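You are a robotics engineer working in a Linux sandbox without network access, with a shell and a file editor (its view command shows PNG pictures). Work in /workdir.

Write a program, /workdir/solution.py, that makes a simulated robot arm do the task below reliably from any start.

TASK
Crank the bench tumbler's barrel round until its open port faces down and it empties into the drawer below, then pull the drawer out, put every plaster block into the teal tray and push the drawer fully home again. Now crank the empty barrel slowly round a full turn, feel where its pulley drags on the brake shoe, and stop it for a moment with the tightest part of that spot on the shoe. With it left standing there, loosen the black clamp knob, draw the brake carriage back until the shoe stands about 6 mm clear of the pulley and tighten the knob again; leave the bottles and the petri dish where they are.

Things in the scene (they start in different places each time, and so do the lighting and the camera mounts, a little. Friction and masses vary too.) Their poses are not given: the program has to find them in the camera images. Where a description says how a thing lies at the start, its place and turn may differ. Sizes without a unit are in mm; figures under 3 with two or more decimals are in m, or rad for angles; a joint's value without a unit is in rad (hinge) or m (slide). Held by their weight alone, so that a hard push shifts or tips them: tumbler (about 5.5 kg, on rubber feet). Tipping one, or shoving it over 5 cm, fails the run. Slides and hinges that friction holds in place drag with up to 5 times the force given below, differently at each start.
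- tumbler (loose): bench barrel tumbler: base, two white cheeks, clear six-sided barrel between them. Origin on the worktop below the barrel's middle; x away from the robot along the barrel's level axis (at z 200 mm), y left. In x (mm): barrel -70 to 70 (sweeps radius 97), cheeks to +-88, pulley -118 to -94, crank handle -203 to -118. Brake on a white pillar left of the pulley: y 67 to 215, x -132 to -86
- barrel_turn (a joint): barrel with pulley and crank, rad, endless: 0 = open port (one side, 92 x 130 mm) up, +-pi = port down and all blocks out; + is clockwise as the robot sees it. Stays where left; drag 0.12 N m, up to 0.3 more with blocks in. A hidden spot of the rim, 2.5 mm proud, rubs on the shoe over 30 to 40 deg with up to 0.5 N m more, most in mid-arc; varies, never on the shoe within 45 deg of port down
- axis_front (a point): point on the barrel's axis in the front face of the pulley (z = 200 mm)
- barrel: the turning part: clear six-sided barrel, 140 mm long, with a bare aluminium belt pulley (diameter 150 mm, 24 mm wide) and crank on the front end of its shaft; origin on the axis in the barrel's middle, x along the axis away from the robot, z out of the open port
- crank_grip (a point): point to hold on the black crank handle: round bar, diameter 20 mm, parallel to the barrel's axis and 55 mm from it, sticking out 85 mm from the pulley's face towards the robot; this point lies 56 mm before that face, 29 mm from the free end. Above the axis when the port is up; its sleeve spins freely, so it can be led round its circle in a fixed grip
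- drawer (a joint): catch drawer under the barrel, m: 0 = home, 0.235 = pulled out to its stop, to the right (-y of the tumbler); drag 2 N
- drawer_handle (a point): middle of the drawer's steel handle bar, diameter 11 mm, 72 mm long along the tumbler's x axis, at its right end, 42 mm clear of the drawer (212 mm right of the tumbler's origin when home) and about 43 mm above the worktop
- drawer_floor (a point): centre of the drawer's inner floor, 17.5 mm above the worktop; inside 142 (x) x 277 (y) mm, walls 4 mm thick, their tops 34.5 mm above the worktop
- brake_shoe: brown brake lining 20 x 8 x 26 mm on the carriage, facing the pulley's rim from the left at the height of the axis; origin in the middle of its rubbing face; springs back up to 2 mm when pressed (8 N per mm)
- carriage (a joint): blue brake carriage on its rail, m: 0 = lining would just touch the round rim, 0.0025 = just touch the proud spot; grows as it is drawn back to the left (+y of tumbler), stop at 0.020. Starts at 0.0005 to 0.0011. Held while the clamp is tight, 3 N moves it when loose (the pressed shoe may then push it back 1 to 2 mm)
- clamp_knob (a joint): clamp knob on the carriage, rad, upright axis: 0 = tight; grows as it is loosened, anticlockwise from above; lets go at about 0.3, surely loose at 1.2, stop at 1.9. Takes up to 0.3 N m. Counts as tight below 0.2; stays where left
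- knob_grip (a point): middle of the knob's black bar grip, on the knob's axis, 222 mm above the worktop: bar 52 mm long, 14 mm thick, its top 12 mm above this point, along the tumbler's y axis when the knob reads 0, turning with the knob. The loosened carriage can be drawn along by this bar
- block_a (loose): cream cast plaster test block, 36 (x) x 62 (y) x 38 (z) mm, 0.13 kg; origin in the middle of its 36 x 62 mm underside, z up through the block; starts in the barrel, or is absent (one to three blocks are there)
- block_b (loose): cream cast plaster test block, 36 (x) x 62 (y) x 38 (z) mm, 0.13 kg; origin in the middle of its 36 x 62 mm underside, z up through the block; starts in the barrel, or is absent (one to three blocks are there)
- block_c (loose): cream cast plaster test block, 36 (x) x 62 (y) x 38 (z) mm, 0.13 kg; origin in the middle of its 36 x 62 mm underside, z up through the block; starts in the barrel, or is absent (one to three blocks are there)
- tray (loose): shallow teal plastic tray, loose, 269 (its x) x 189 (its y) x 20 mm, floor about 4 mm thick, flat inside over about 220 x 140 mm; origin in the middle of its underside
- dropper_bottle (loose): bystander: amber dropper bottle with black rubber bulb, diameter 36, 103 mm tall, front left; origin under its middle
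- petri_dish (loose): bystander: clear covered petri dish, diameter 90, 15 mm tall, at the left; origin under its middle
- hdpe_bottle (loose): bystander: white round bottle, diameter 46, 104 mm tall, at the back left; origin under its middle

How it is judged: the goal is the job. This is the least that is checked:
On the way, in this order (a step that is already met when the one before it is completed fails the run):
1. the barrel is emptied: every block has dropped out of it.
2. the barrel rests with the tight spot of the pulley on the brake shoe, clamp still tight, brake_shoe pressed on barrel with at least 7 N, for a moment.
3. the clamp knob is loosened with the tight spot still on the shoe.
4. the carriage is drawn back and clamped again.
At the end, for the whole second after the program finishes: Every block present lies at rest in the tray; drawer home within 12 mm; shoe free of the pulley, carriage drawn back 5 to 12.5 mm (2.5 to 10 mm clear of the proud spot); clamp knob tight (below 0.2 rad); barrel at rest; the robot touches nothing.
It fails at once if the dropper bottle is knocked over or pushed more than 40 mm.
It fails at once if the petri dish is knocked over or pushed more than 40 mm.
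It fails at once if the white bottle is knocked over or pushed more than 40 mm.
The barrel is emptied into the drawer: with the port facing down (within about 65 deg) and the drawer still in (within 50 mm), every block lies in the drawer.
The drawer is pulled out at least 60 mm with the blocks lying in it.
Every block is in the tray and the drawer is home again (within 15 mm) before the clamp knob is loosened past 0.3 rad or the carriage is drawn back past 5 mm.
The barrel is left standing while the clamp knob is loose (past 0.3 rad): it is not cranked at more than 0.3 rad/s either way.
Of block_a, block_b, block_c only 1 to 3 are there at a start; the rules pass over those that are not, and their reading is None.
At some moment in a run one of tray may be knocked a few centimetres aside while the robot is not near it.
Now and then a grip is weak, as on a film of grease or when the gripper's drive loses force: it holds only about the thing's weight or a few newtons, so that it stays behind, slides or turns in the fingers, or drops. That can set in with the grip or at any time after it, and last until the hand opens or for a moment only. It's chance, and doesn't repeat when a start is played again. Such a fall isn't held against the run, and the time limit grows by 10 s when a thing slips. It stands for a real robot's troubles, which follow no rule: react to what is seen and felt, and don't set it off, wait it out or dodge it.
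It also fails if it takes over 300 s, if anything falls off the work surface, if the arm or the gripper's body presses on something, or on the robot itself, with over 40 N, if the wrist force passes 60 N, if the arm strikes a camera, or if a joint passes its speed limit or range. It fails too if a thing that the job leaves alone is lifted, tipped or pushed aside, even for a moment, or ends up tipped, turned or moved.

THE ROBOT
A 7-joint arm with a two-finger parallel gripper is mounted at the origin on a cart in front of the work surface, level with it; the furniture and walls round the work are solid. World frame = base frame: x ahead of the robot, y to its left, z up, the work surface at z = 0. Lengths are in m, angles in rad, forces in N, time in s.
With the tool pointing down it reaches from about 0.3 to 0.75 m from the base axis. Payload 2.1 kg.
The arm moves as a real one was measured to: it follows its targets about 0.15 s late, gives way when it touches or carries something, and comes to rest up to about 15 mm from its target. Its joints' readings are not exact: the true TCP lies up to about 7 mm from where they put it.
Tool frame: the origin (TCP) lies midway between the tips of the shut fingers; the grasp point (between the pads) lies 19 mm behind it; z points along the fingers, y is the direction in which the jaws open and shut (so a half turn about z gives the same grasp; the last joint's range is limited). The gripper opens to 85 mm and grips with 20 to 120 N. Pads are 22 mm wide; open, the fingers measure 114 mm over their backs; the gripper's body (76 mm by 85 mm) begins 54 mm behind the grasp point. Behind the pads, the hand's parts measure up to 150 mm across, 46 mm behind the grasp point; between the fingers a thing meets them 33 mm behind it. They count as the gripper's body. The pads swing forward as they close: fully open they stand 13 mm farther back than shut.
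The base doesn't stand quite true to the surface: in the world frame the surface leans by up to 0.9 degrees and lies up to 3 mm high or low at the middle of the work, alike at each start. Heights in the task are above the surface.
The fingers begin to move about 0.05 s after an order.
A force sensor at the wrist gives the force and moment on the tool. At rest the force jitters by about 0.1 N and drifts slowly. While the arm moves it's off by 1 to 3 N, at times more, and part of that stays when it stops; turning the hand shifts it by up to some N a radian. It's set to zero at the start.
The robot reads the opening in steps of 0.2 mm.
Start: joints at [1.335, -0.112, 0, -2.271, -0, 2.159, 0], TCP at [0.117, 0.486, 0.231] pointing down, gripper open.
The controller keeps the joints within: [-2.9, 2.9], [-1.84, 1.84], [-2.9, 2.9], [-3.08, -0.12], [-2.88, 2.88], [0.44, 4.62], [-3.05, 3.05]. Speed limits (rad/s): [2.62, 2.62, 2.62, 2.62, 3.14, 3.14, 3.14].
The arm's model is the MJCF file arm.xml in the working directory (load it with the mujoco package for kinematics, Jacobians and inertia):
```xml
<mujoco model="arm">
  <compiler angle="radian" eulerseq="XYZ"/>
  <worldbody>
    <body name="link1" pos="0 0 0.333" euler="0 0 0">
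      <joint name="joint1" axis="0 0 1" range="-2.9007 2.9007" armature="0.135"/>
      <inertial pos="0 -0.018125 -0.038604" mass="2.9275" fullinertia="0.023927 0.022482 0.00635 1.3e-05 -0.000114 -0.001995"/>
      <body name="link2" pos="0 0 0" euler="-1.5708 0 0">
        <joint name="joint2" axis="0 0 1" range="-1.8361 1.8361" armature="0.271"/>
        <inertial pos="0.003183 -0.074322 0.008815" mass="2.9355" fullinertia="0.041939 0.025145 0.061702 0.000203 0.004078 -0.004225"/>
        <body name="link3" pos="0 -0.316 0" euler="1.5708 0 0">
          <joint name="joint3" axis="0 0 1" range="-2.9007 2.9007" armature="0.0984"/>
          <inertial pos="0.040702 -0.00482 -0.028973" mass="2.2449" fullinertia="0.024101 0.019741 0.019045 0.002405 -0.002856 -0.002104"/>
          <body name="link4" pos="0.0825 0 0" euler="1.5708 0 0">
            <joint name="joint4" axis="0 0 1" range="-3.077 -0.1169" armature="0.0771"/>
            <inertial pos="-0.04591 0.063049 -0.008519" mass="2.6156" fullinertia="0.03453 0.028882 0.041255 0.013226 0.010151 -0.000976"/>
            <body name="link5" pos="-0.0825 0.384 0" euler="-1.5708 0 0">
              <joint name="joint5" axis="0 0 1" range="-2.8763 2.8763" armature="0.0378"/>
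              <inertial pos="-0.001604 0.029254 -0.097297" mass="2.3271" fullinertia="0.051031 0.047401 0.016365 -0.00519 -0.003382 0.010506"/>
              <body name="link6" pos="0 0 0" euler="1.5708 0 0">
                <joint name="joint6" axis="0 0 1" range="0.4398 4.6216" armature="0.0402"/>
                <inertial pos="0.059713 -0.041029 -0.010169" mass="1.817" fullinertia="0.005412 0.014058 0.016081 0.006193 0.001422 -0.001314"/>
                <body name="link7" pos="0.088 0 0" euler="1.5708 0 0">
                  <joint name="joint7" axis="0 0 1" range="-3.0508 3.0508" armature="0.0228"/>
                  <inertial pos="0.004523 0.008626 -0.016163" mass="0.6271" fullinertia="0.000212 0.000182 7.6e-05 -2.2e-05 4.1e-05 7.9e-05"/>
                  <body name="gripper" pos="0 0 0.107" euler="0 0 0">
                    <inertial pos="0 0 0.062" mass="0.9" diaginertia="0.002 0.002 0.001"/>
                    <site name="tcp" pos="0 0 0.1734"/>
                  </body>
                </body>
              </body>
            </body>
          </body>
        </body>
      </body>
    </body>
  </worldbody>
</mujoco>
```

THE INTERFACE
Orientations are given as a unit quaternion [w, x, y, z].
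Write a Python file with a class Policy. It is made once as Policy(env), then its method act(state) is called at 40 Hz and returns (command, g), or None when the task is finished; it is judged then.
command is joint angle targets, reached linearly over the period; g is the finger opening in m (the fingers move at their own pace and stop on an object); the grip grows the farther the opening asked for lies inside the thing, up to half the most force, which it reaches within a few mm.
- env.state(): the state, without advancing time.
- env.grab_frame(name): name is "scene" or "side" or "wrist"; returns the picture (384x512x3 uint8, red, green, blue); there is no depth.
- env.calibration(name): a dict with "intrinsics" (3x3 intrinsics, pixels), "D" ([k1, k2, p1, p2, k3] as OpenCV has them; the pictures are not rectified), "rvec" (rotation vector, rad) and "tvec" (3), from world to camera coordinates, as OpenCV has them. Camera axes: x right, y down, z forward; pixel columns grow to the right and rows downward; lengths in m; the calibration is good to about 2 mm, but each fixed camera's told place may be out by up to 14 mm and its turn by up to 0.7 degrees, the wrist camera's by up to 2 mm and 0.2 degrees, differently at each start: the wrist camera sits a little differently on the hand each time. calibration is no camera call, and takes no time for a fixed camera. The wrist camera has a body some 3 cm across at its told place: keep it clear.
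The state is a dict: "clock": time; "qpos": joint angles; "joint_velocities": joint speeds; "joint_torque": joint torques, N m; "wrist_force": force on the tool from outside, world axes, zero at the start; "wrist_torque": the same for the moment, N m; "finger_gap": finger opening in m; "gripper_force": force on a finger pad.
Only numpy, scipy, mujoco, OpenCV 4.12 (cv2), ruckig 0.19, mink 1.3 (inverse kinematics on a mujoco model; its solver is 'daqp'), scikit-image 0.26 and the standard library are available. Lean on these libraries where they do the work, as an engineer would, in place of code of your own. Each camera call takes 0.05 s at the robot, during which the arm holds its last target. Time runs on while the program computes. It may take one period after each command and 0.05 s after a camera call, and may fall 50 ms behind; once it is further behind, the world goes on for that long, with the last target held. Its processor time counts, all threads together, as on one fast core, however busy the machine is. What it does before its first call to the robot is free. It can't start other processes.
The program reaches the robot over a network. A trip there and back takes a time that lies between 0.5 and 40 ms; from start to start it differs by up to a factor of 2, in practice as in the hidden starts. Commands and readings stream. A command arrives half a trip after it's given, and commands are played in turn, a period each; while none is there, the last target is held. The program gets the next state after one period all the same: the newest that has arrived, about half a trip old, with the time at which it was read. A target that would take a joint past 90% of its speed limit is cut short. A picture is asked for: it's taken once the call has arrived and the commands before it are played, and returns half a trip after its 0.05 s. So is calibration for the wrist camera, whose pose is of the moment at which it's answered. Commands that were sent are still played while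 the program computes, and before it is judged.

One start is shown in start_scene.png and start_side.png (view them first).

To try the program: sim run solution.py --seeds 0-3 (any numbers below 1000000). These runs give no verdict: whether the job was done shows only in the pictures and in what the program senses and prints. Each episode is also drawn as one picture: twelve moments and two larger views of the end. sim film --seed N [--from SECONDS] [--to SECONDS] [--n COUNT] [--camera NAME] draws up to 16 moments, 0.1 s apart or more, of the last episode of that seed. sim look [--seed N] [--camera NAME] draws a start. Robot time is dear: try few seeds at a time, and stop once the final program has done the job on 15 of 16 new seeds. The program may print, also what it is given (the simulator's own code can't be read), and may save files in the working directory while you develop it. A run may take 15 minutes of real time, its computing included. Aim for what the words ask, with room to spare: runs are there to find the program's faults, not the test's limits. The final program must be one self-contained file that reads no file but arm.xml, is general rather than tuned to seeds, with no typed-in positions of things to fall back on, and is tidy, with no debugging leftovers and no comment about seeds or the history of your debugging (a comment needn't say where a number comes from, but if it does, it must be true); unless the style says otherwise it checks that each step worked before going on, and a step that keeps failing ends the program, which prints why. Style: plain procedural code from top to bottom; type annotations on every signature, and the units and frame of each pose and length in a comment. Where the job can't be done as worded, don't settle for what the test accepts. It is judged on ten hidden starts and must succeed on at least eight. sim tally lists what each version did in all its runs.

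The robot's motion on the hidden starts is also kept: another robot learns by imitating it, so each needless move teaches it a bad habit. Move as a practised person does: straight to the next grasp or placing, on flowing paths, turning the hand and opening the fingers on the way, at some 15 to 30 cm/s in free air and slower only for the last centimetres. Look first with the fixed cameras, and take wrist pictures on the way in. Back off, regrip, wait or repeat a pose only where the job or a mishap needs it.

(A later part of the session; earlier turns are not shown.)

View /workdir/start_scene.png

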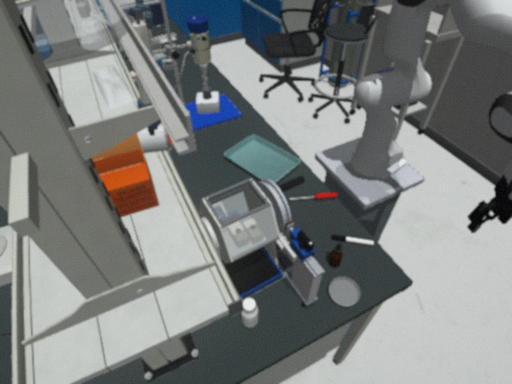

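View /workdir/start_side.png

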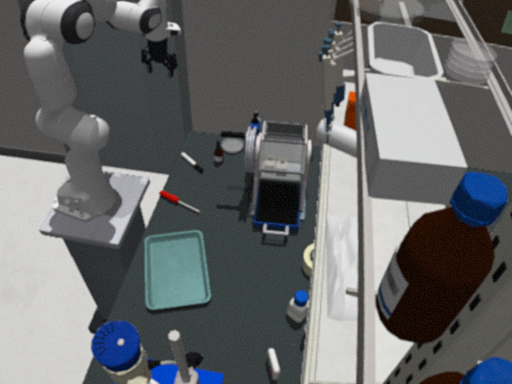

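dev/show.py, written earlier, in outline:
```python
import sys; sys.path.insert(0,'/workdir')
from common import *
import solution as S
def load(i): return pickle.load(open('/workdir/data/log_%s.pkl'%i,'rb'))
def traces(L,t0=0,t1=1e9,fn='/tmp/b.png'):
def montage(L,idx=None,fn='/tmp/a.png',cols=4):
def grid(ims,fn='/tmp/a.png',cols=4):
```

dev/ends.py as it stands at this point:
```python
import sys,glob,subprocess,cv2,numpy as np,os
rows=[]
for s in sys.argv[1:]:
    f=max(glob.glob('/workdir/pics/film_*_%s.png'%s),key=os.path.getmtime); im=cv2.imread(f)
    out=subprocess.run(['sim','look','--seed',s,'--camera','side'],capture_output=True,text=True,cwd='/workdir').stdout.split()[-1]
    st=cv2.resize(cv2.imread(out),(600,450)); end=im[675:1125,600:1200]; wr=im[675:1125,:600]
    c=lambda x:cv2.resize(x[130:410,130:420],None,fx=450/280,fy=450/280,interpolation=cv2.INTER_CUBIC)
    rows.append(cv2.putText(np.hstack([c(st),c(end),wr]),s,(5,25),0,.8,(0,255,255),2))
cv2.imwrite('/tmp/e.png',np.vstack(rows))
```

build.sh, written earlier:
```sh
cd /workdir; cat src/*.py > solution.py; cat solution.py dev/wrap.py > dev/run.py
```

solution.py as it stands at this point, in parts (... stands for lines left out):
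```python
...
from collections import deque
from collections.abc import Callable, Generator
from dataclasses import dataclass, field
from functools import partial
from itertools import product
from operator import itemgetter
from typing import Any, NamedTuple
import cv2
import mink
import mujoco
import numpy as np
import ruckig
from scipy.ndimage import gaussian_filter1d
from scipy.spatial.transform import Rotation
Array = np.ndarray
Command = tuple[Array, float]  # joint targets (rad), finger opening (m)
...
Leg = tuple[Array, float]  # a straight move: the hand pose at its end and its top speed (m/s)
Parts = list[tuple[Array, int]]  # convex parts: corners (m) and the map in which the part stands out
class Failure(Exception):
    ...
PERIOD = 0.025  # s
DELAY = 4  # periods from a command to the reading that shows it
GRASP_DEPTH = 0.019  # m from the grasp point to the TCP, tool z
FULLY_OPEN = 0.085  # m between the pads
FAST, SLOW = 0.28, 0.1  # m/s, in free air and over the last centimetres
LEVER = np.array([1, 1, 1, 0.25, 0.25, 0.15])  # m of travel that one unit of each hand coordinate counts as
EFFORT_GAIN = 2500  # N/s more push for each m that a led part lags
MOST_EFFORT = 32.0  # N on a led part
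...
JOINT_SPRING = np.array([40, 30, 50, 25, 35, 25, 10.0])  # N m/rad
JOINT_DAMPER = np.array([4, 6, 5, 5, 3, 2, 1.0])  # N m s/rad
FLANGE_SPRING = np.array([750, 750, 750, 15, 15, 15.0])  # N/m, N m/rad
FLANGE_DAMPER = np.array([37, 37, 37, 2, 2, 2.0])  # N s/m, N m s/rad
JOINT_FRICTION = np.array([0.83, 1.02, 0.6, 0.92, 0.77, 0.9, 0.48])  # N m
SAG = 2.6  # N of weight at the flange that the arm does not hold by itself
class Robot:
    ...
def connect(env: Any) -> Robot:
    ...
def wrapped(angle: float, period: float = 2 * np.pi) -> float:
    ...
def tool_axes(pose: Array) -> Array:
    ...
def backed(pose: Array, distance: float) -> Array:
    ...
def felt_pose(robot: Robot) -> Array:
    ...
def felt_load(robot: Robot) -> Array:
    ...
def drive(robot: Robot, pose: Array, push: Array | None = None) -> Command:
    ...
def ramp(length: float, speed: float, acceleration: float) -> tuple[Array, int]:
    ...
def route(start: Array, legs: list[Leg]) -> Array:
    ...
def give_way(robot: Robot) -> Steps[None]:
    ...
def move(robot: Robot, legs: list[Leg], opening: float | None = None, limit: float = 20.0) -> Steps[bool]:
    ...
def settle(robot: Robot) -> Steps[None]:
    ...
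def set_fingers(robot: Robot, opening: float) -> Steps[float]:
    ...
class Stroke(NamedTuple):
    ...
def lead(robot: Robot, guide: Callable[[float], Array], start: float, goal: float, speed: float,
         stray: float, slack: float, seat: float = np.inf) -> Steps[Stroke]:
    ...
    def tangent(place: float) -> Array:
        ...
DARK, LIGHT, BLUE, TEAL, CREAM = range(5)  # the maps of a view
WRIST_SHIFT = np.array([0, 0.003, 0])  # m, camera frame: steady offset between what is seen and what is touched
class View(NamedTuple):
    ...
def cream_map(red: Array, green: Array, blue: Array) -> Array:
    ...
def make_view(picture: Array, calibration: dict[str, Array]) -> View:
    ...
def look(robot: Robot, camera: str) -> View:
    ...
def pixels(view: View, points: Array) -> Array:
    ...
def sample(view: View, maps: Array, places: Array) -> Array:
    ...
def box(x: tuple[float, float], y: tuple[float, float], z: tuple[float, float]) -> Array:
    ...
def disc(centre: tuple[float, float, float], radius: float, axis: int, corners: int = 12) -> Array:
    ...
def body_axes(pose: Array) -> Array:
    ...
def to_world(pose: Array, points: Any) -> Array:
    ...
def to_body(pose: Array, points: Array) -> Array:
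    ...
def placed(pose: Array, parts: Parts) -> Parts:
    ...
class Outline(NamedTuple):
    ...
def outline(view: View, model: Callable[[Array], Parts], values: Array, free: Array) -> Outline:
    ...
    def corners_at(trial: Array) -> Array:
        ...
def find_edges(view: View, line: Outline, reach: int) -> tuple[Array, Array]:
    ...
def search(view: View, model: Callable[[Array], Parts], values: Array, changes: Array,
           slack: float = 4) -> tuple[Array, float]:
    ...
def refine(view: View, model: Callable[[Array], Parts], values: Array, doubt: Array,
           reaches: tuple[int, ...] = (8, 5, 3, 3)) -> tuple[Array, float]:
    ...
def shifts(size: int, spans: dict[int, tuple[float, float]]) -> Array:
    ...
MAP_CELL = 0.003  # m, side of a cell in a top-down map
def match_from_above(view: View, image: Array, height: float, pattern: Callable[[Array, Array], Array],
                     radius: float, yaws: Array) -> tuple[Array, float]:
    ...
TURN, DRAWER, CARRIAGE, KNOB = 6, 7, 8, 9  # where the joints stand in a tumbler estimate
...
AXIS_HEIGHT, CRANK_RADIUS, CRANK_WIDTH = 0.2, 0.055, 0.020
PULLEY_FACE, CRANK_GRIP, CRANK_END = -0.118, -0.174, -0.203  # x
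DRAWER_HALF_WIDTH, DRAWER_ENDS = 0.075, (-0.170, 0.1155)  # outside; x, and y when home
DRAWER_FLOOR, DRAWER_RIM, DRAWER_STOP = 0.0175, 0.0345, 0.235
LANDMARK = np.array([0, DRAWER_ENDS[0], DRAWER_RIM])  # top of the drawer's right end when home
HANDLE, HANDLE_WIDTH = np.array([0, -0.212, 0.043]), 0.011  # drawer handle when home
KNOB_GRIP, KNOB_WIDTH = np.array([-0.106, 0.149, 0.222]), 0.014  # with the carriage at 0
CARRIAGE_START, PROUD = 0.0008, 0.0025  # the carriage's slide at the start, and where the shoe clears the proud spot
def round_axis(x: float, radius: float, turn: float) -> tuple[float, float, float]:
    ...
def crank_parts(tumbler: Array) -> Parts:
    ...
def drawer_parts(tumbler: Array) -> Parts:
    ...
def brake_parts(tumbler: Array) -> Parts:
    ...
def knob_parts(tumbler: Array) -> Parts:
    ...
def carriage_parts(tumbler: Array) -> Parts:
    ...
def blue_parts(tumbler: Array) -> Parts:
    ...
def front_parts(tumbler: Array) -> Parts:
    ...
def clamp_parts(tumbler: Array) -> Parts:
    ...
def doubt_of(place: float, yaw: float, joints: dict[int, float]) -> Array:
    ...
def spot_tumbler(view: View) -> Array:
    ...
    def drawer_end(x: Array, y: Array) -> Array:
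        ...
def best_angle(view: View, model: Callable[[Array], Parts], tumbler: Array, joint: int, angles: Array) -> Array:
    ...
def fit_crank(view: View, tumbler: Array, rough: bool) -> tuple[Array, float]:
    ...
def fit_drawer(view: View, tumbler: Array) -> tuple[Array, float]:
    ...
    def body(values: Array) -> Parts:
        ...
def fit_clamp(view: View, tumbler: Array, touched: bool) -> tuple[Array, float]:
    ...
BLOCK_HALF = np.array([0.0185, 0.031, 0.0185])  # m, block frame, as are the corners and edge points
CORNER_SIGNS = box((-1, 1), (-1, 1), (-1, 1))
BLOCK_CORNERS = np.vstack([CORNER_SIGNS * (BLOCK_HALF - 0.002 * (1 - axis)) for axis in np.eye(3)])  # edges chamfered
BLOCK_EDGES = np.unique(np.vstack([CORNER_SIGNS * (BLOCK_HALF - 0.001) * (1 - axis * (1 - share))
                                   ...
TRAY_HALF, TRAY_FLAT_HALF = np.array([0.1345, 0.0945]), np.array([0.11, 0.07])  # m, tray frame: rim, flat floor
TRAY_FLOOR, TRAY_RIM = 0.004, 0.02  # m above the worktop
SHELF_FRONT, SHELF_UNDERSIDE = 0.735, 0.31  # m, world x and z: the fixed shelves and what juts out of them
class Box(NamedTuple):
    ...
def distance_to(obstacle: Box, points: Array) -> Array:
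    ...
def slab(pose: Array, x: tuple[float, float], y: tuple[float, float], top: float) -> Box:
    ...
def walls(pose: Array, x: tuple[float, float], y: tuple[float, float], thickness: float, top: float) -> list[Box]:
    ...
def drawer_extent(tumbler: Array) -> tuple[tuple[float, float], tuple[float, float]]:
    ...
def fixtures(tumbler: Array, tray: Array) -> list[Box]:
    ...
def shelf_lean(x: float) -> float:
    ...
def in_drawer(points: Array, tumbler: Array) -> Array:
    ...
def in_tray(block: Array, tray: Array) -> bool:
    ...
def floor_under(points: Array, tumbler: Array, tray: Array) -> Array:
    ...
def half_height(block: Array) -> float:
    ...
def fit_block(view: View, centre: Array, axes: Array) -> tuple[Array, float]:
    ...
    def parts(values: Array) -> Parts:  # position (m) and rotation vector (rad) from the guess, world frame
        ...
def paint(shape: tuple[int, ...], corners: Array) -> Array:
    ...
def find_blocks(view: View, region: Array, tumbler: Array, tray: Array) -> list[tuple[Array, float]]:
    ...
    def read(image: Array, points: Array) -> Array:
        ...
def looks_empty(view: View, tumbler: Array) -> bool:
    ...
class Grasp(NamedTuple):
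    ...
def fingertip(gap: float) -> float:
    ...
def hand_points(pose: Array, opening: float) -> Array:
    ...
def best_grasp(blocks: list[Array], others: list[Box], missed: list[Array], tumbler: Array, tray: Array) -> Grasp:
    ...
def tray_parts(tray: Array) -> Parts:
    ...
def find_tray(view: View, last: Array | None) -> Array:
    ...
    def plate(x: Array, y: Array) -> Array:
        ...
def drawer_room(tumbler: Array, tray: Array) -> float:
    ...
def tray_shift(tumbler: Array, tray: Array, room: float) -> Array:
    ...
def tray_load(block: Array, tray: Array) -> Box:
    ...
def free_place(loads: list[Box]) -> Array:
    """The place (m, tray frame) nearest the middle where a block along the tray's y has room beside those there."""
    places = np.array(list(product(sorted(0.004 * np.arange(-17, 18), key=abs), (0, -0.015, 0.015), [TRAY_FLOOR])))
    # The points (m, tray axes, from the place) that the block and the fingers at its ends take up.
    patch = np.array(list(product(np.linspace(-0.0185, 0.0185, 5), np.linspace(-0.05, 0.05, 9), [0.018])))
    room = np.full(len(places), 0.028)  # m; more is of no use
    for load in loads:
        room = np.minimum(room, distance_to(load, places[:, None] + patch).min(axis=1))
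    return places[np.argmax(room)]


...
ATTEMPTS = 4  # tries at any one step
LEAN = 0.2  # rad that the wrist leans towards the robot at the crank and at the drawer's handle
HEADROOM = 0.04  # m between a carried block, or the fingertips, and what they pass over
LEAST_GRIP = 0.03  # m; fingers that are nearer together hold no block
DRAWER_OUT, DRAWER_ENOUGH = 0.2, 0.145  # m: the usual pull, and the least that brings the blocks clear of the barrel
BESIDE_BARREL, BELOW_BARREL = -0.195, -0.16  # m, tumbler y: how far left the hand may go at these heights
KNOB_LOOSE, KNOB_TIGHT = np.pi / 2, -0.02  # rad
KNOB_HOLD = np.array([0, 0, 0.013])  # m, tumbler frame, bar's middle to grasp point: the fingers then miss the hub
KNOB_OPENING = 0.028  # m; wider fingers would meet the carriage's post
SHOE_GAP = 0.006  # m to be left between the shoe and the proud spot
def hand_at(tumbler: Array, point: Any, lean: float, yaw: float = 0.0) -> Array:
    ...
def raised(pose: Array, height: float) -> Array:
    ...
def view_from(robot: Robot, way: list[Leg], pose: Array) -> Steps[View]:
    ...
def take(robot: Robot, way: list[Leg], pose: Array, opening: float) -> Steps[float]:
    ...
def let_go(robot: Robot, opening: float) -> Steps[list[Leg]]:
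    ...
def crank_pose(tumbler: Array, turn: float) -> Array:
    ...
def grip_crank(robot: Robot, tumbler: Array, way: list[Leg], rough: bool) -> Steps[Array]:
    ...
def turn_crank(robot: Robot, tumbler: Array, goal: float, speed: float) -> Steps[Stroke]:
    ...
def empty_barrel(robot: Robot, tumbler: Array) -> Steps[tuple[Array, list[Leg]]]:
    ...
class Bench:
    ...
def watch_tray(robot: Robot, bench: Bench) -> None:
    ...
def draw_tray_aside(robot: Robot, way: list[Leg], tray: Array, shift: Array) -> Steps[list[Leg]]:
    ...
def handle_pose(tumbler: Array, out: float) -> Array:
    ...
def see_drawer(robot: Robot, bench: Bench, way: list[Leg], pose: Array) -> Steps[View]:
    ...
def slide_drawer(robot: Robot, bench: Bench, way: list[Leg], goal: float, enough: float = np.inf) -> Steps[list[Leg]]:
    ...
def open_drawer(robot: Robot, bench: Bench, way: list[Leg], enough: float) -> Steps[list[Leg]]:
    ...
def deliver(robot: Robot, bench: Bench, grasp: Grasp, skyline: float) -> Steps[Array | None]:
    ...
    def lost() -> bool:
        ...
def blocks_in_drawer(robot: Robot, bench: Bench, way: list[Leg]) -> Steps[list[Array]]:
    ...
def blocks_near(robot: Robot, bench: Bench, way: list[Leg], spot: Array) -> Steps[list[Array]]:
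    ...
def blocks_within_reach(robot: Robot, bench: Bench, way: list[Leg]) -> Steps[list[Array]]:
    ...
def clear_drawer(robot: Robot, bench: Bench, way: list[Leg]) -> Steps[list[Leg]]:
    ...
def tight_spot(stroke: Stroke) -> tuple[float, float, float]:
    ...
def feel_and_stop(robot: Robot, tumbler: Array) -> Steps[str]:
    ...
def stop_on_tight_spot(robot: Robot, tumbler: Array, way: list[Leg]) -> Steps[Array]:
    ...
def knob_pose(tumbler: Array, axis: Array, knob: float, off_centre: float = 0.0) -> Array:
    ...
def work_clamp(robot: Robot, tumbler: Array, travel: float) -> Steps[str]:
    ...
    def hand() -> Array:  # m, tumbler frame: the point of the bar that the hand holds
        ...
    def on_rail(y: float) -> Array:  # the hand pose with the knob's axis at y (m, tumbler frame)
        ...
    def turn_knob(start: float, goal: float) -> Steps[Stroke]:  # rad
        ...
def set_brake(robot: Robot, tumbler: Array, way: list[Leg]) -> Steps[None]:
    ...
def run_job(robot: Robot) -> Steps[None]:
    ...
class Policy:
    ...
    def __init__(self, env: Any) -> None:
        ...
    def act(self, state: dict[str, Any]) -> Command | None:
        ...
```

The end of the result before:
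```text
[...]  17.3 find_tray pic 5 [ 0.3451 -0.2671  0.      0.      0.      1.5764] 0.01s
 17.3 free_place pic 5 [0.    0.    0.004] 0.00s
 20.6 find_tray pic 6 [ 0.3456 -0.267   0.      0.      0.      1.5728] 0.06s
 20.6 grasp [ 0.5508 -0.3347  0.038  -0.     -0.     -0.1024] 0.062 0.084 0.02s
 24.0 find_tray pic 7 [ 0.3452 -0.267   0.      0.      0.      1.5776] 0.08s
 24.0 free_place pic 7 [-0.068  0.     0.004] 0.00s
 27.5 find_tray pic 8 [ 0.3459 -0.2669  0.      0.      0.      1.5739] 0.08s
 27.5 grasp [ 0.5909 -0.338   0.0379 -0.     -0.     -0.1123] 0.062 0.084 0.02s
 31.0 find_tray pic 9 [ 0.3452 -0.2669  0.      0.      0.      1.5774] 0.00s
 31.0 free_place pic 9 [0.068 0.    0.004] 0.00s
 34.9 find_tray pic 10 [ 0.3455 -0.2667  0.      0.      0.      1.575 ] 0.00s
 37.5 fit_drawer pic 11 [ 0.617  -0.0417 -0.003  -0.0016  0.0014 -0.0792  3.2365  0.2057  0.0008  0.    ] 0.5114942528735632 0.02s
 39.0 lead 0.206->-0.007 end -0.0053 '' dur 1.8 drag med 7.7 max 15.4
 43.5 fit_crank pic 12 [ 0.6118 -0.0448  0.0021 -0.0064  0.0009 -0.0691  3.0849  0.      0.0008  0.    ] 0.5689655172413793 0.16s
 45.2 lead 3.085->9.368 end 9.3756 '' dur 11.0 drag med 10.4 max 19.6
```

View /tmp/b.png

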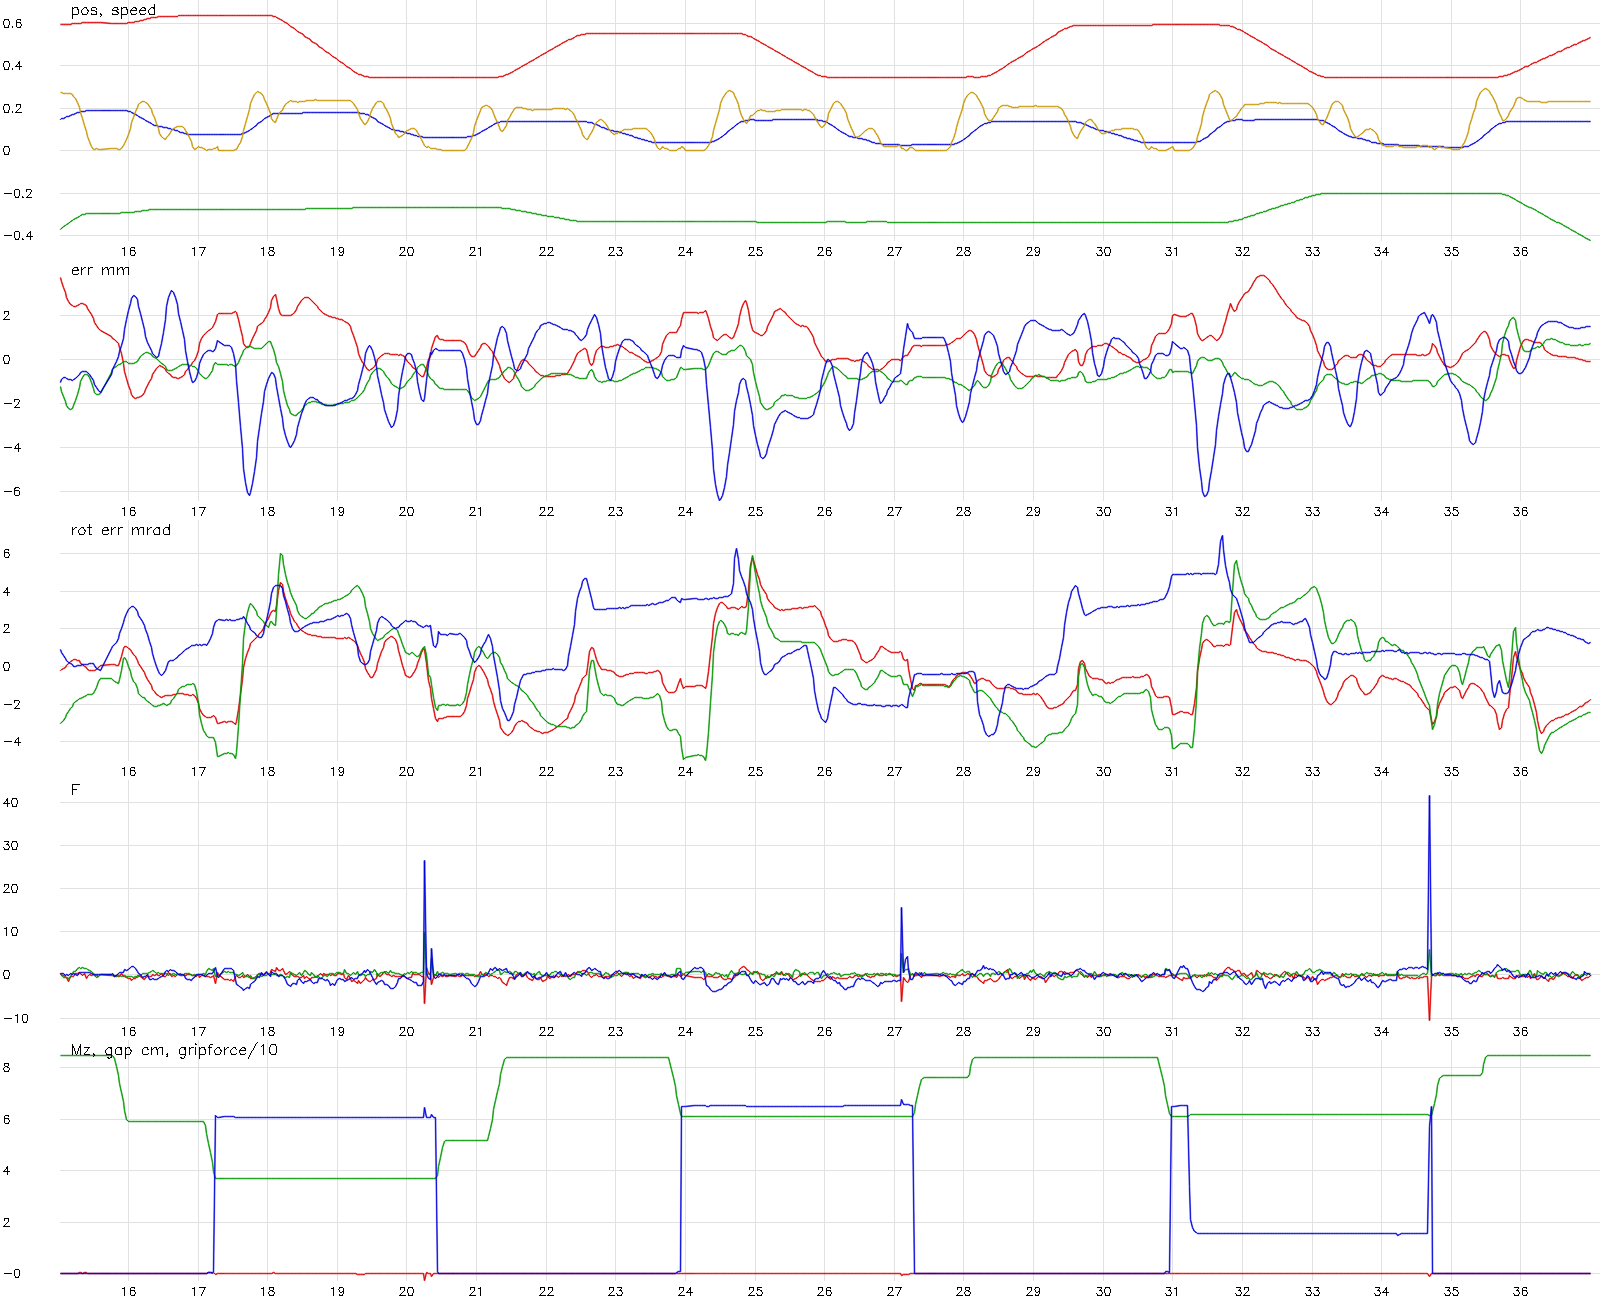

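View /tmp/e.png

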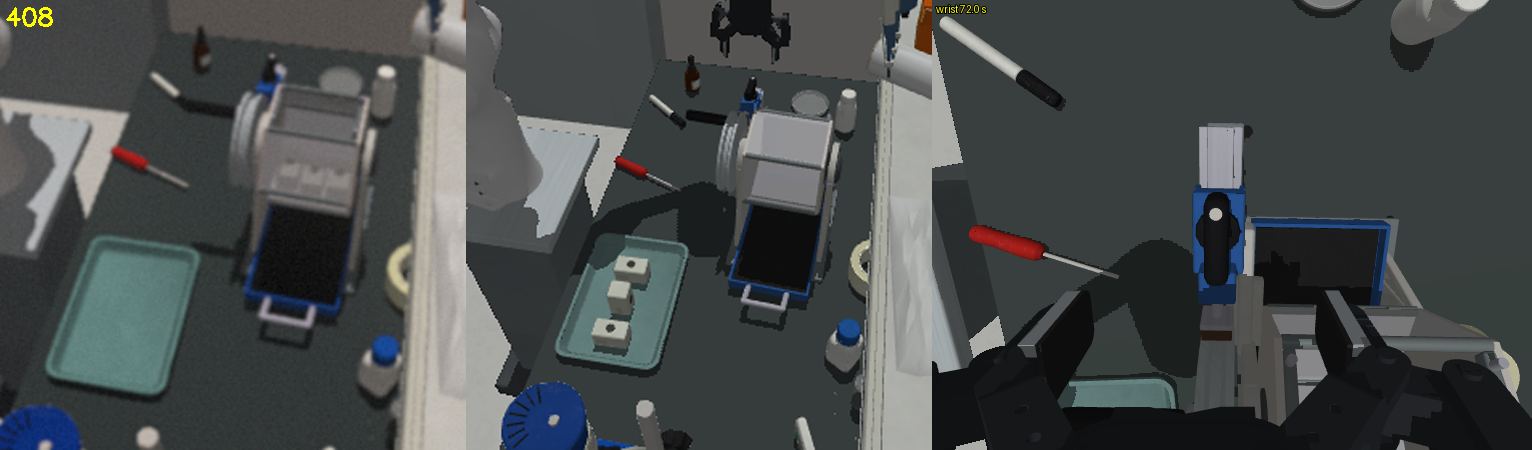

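```bash
cd /workdir && python - <<'E'
def sub(fn, pairs):
    s=open(fn).read()
    for a,b in pairs:
        assert s.count(a)==1,(fn,a,s.count(a))
        s=s.replace(a,b)
    open(fn,'w').write(s)
sub('src/40_blocks.py',[
("The place (m, tray frame) nearest the middle where a block along the tray's y has room beside those there.","The place (m, tray frame) where a block along the tray's y has most room; in an empty tray, the middle."),
("    room = np.full(len(places), 0.028)  # m; more is of no use\n","    room = np.full(len(places), np.inf)  # m\n"),
("    return places[np.argmax(room)]","    return places[np.argmax(np.round(room, 3))]"),
])
E
sh dev/build.sh; awk 'length>120{print FILENAME": "FNR": "$0}' solution.py; sed -n '/^def find_tray/,/^def drawer_room/p;/^def tray_load/,/^ATTEMPTS/p' solution.py; cd dev; python - <<'E'
from show import *
tray=np.array([.4,-.27,0,0,0,1.1]); loads=[]
for i in range(3):
    p=S.free_place(loads); print(p); loads.append(S.tray_load(np.r_[S.to_world(tray,p)+[0,0,.0185],0,0,tray[5]],tray))
rng=np.random.default_rng(0); R=[]
for k in range(200):
    loads=[S.Box(np.r_[rng.uniform(-.09,.09),rng.uniform(-.05,.05),.0225,0,0,rng.uniform(0,3.14)],S.BLOCK_HALF)]; rr=[]
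    for i in range(2):
        p=S.free_place(loads); b=S.Box(np.r_[p+[0,0,.0185],0,0,0],S.BLOCK_HALF)
        pts=b.pose[:3]+np.array(list(S.product(np.linspace(-.0185,.0185,9),np.linspace(-.031,.031,13),[0])))
        rr.append(min(S.distance_to(l,pts).min() for l in loads)); loads.append(b)
    R.append(min(rr))
print('least room after one block dropped anywhere',np.percentile(R,[0,5,25,50]))
E
cd ..; md5sum solution.py; sim run solution.py --seeds 500-503 && python dev/ends.py 500 501 502 503
```

View /tmp/e.png

```text
def find_tray(view: View, last: Array | None) -> Array:
    """The tray's pose from a side view, sought first near where it was last seen.

    While the arm hides most of it, it is taken to lie where it lay.
    """
    def plate(x: Array, y: Array) -> Array:
        depth = np.minimum(TRAY_HALF[0] - np.abs(x), TRAY_HALF[1] - np.abs(y))  # m inside the rim
        inner, outer = (depth > 0) & (depth < 0.03), (depth < 0) & (depth > -0.015)
        return inner / inner.sum() - outer / outer.sum()

    doubt = np.array([0.01, 0.01, 0, 0, 0, 0.1])
    fits = [] if last is None else [refine(view, tray_parts, last, doubt, (5, 3))]
    if not fits or fits[0][1] < 0.8:  # a tray that has slid lengthways still matches along its two long sides
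        rough, _ = match_from_above(view, view.maps[TEAL], TRAY_RIM, plate, 0.185, np.arange(0, np.pi, np.pi / 20))
        fits.append(refine(view, tray_parts, rough, doubt))
    tray, support = max(fits, key=itemgetter(1))
    if last is None:
        if support < 0.3:
            raise Failure("the side camera does not show the tray")
        return tray
    tray[5] = last[5] + wrapped(tray[5] - last[5], np.pi)  # its two ends look alike
    return last if support < 0.3 else tray


def drawer_room(tumbler: Array, tray: Array) -> float:
def tray_load(block: Array, tray: Array) -> Box:
    """A block in the tray as an obstacle in the tray's frame, so that it goes along when the tray is knocked."""
    return Box(np.r_[to_body(tray, block[:3]), block[3:5], block[5] - tray[5]], BLOCK_HALF)


def free_place(loads: list[Box]) -> Array:
    """The place (m, tray frame) where a block along the tray's y has most room; in an empty tray, the middle."""
    places = np.array(list(product(sorted(0.004 * np.arange(-17, 18), key=abs), (0, -0.015, 0.015), [TRAY_FLOOR])))
    # The points (m, tray axes, from the place) that the block and the fingers at its ends take up.
    patch = np.array(list(product(np.linspace(-0.0185, 0.0185, 5), np.linspace(-0.05, 0.05, 9), [0.018])))
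    room = np.full(len(places), np.inf)  # m
    for load in loads:
        room = np.minimum(room, distance_to(load, places[:, None] + patch).min(axis=1))
    return places[np.argmax(np.round(room, 3))]


# ---------------------------------------------------------------- the job

ATTEMPTS = 4  # tries at any one step
[0.    0.    0.004]
[-0.068  0.     0.004]
[0.068 0.    0.004]
least room after one block dropped anywhere [-0.0038 -0.      0.007   0.0173]
bc809c2460c855343727a762bf5efc21  solution.py
seed 500: ran (67.77 s, 0.58 s of it while the program computed)
  peaks (forces smoothed over 0.04 s; joint_speed as a share of its limit): {'wrist_N': 17.15, 'joint_speed': 0.57}
  printed:
    Done: the shoe stands 5.6 mm clear and the knob reads -0.01 rad.
seed 501: ran (60.26 s, 0.5 s of it while the program computed)
  peaks (forces smoothed over 0.04 s; joint_speed as a share of its limit): {'wrist_N': 19.46, 'joint_speed': 0.56}
  printed:
    Done: the shoe stands 5.5 mm clear and the knob reads -0.00 rad.
seed 502: ran (77.24 s, 0.98 s of it while the program computed)
  peaks (forces smoothed over 0.04 s; joint_speed as a share of its limit): {'wrist_N': 15.91, 'joint_speed': 0.58}
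  printed:
    Done: the shoe stands 6.0 mm clear and the knob reads -0.01 rad.
seed 503: ran (73.13 s, 0.67 s of it while the program computed)
  peaks (forces smoothed over 0.04 s; joint_speed as a share of its limit): {'wrist_N': 24.75, 'joint_speed': 0.55}
  printed:
    Done: the shoe stands 5.8 mm clear and the knob reads -0.01 rad.
seed 500 drawn, picture: /workdir/pics/film_70_500.png
seed 501 drawn, picture: /workdir/pics/film_70_501.png
seed 502 drawn, picture: /workdir/pics/film_70_502.png
seed 503 drawn, picture: /workdir/pics/film_70_503.png
4 run
```

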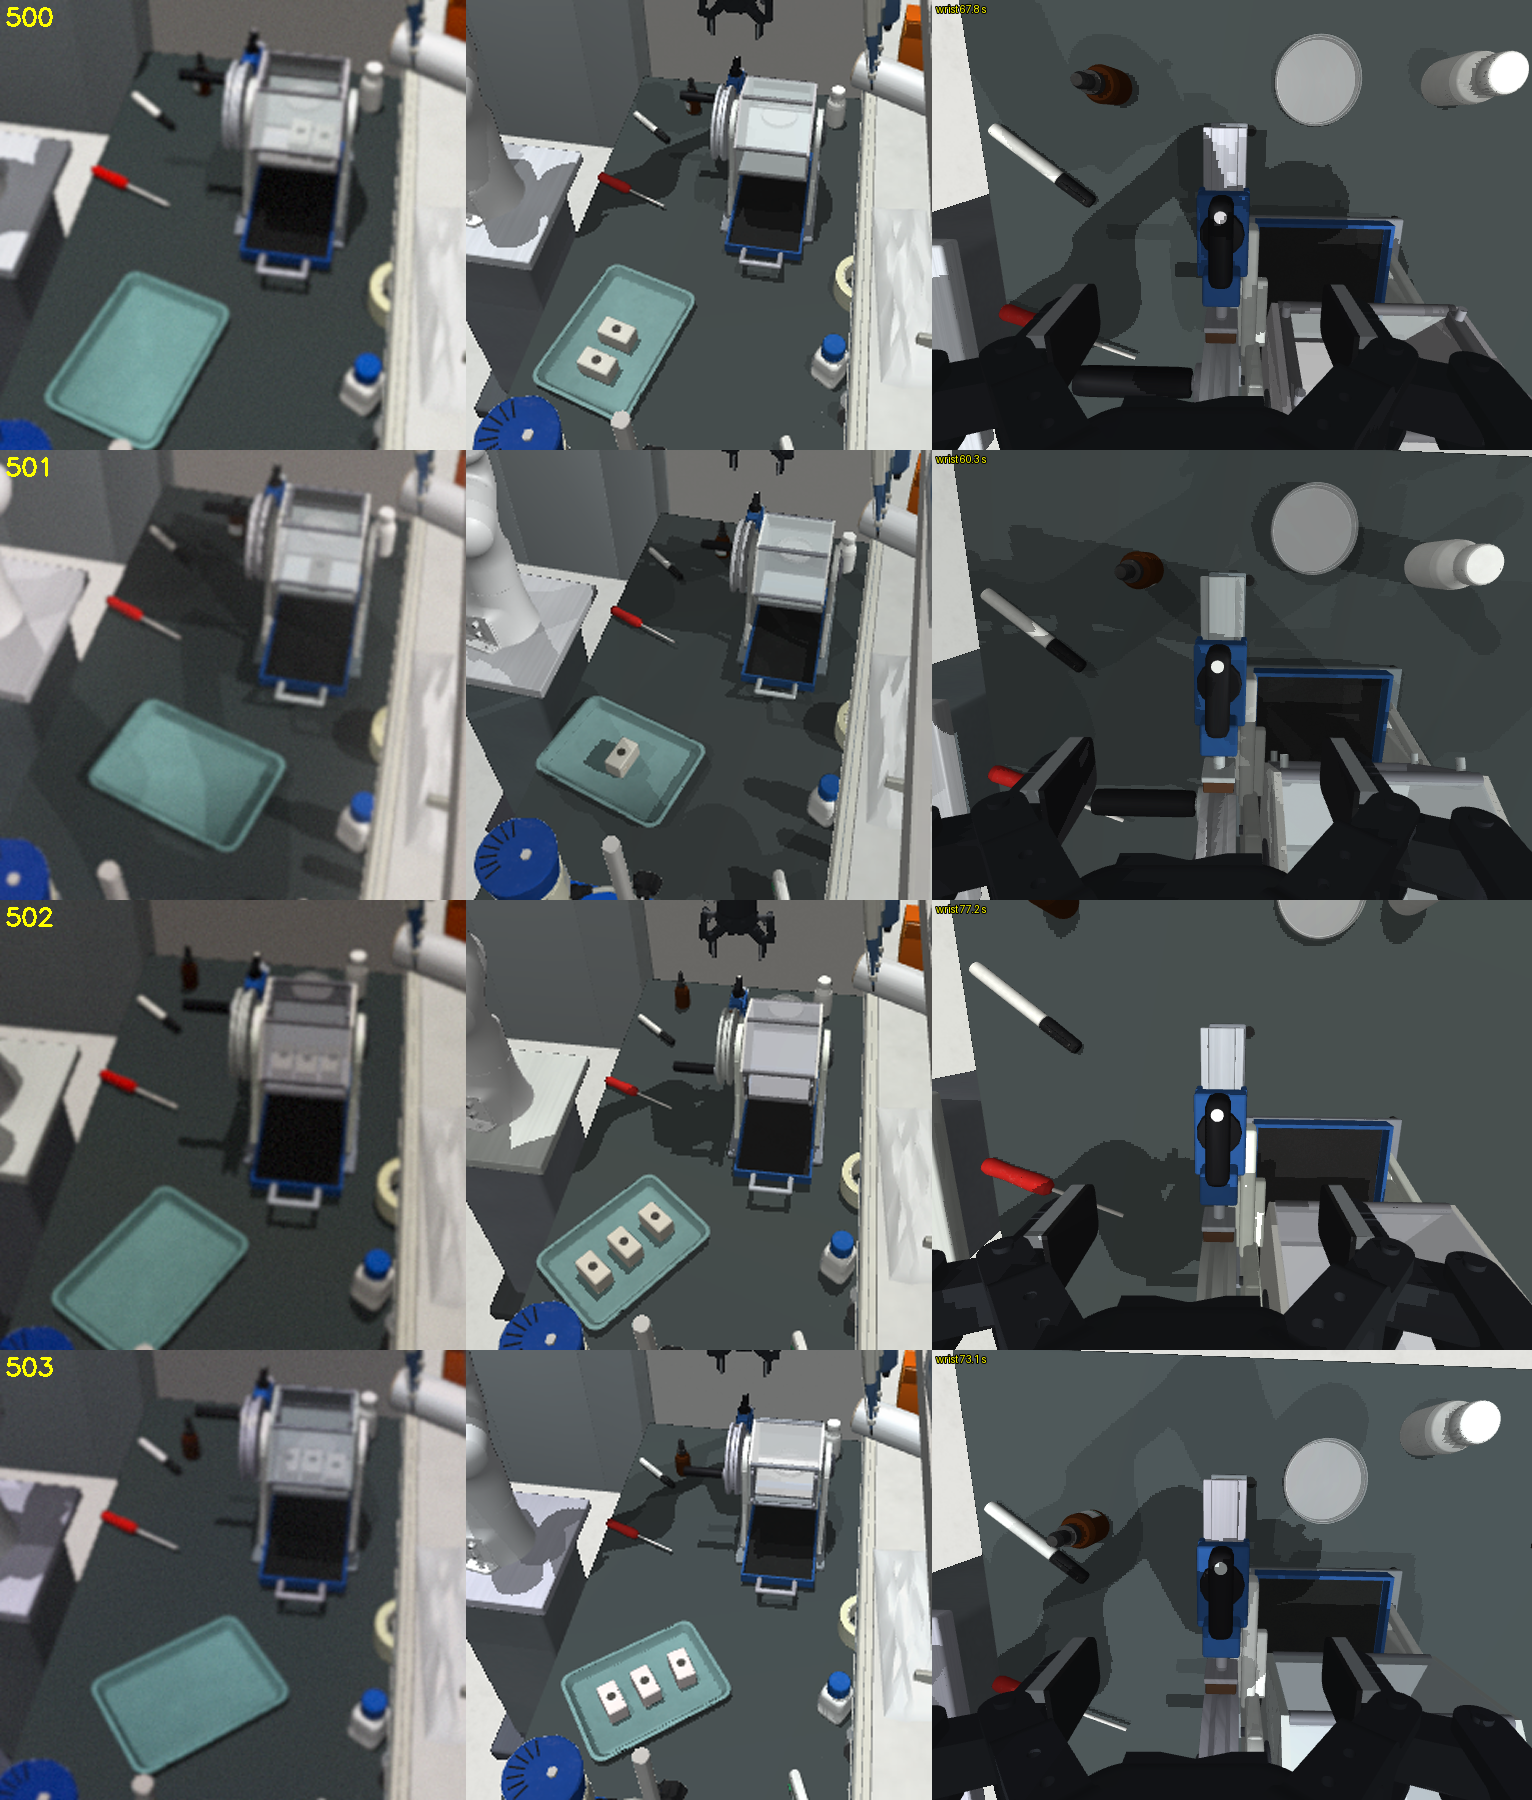

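```bash
cd /workdir && sim run solution.py --seeds 504-507 && python dev/ends.py 504 505 506 507
```

View /tmp/e.png

```text
seed 504: ran (65.07 s, 0.47 s of it while the program computed)
  peaks (forces smoothed over 0.04 s; joint_speed as a share of its limit): {'wrist_N': 14.17, 'joint_speed': 0.59}
  printed:
    Done: the shoe stands 6.3 mm clear and the knob reads -0.01 rad.
seed 505: ran (70.03 s, 0.49 s of it while the program computed)
  peaks (forces smoothed over 0.04 s; joint_speed as a share of its limit): {'wrist_N': 18.21, 'joint_speed': 0.57}
  printed:
    A block was missed or slipped out of the fingers.
    Done: the shoe stands 5.9 mm clear and the knob reads -0.01 rad.
seed 506: ran (74.87 s, 0.56 s of it while the program computed)
  peaks (forces smoothed over 0.04 s; joint_speed as a share of its limit): {'wrist_N': 18.73, 'joint_speed': 0.56}
  printed:
    A block was missed or slipped out of the fingers.
    Done: the shoe stands 6.4 mm clear and the knob reads -0.01 rad.
seed 507: ran (62.77 s, 0.43 s of it while the program computed)
  peaks (forces smoothed over 0.04 s; joint_speed as a share of its limit): {'wrist_N': 24.65, 'joint_speed': 0.54}
  printed:
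    Done: the shoe stands 5.4 mm clear and the knob reads -0.00 rad.
seed 504 drawn, picture: /workdir/pics/film_74_504.png
seed 505 drawn, picture: /workdir/pics/film_74_505.png
seed 506 drawn, picture: /workdir/pics/film_74_506.png
seed 507 drawn, picture: /workdir/pics/film_74_507.png
4 run
```

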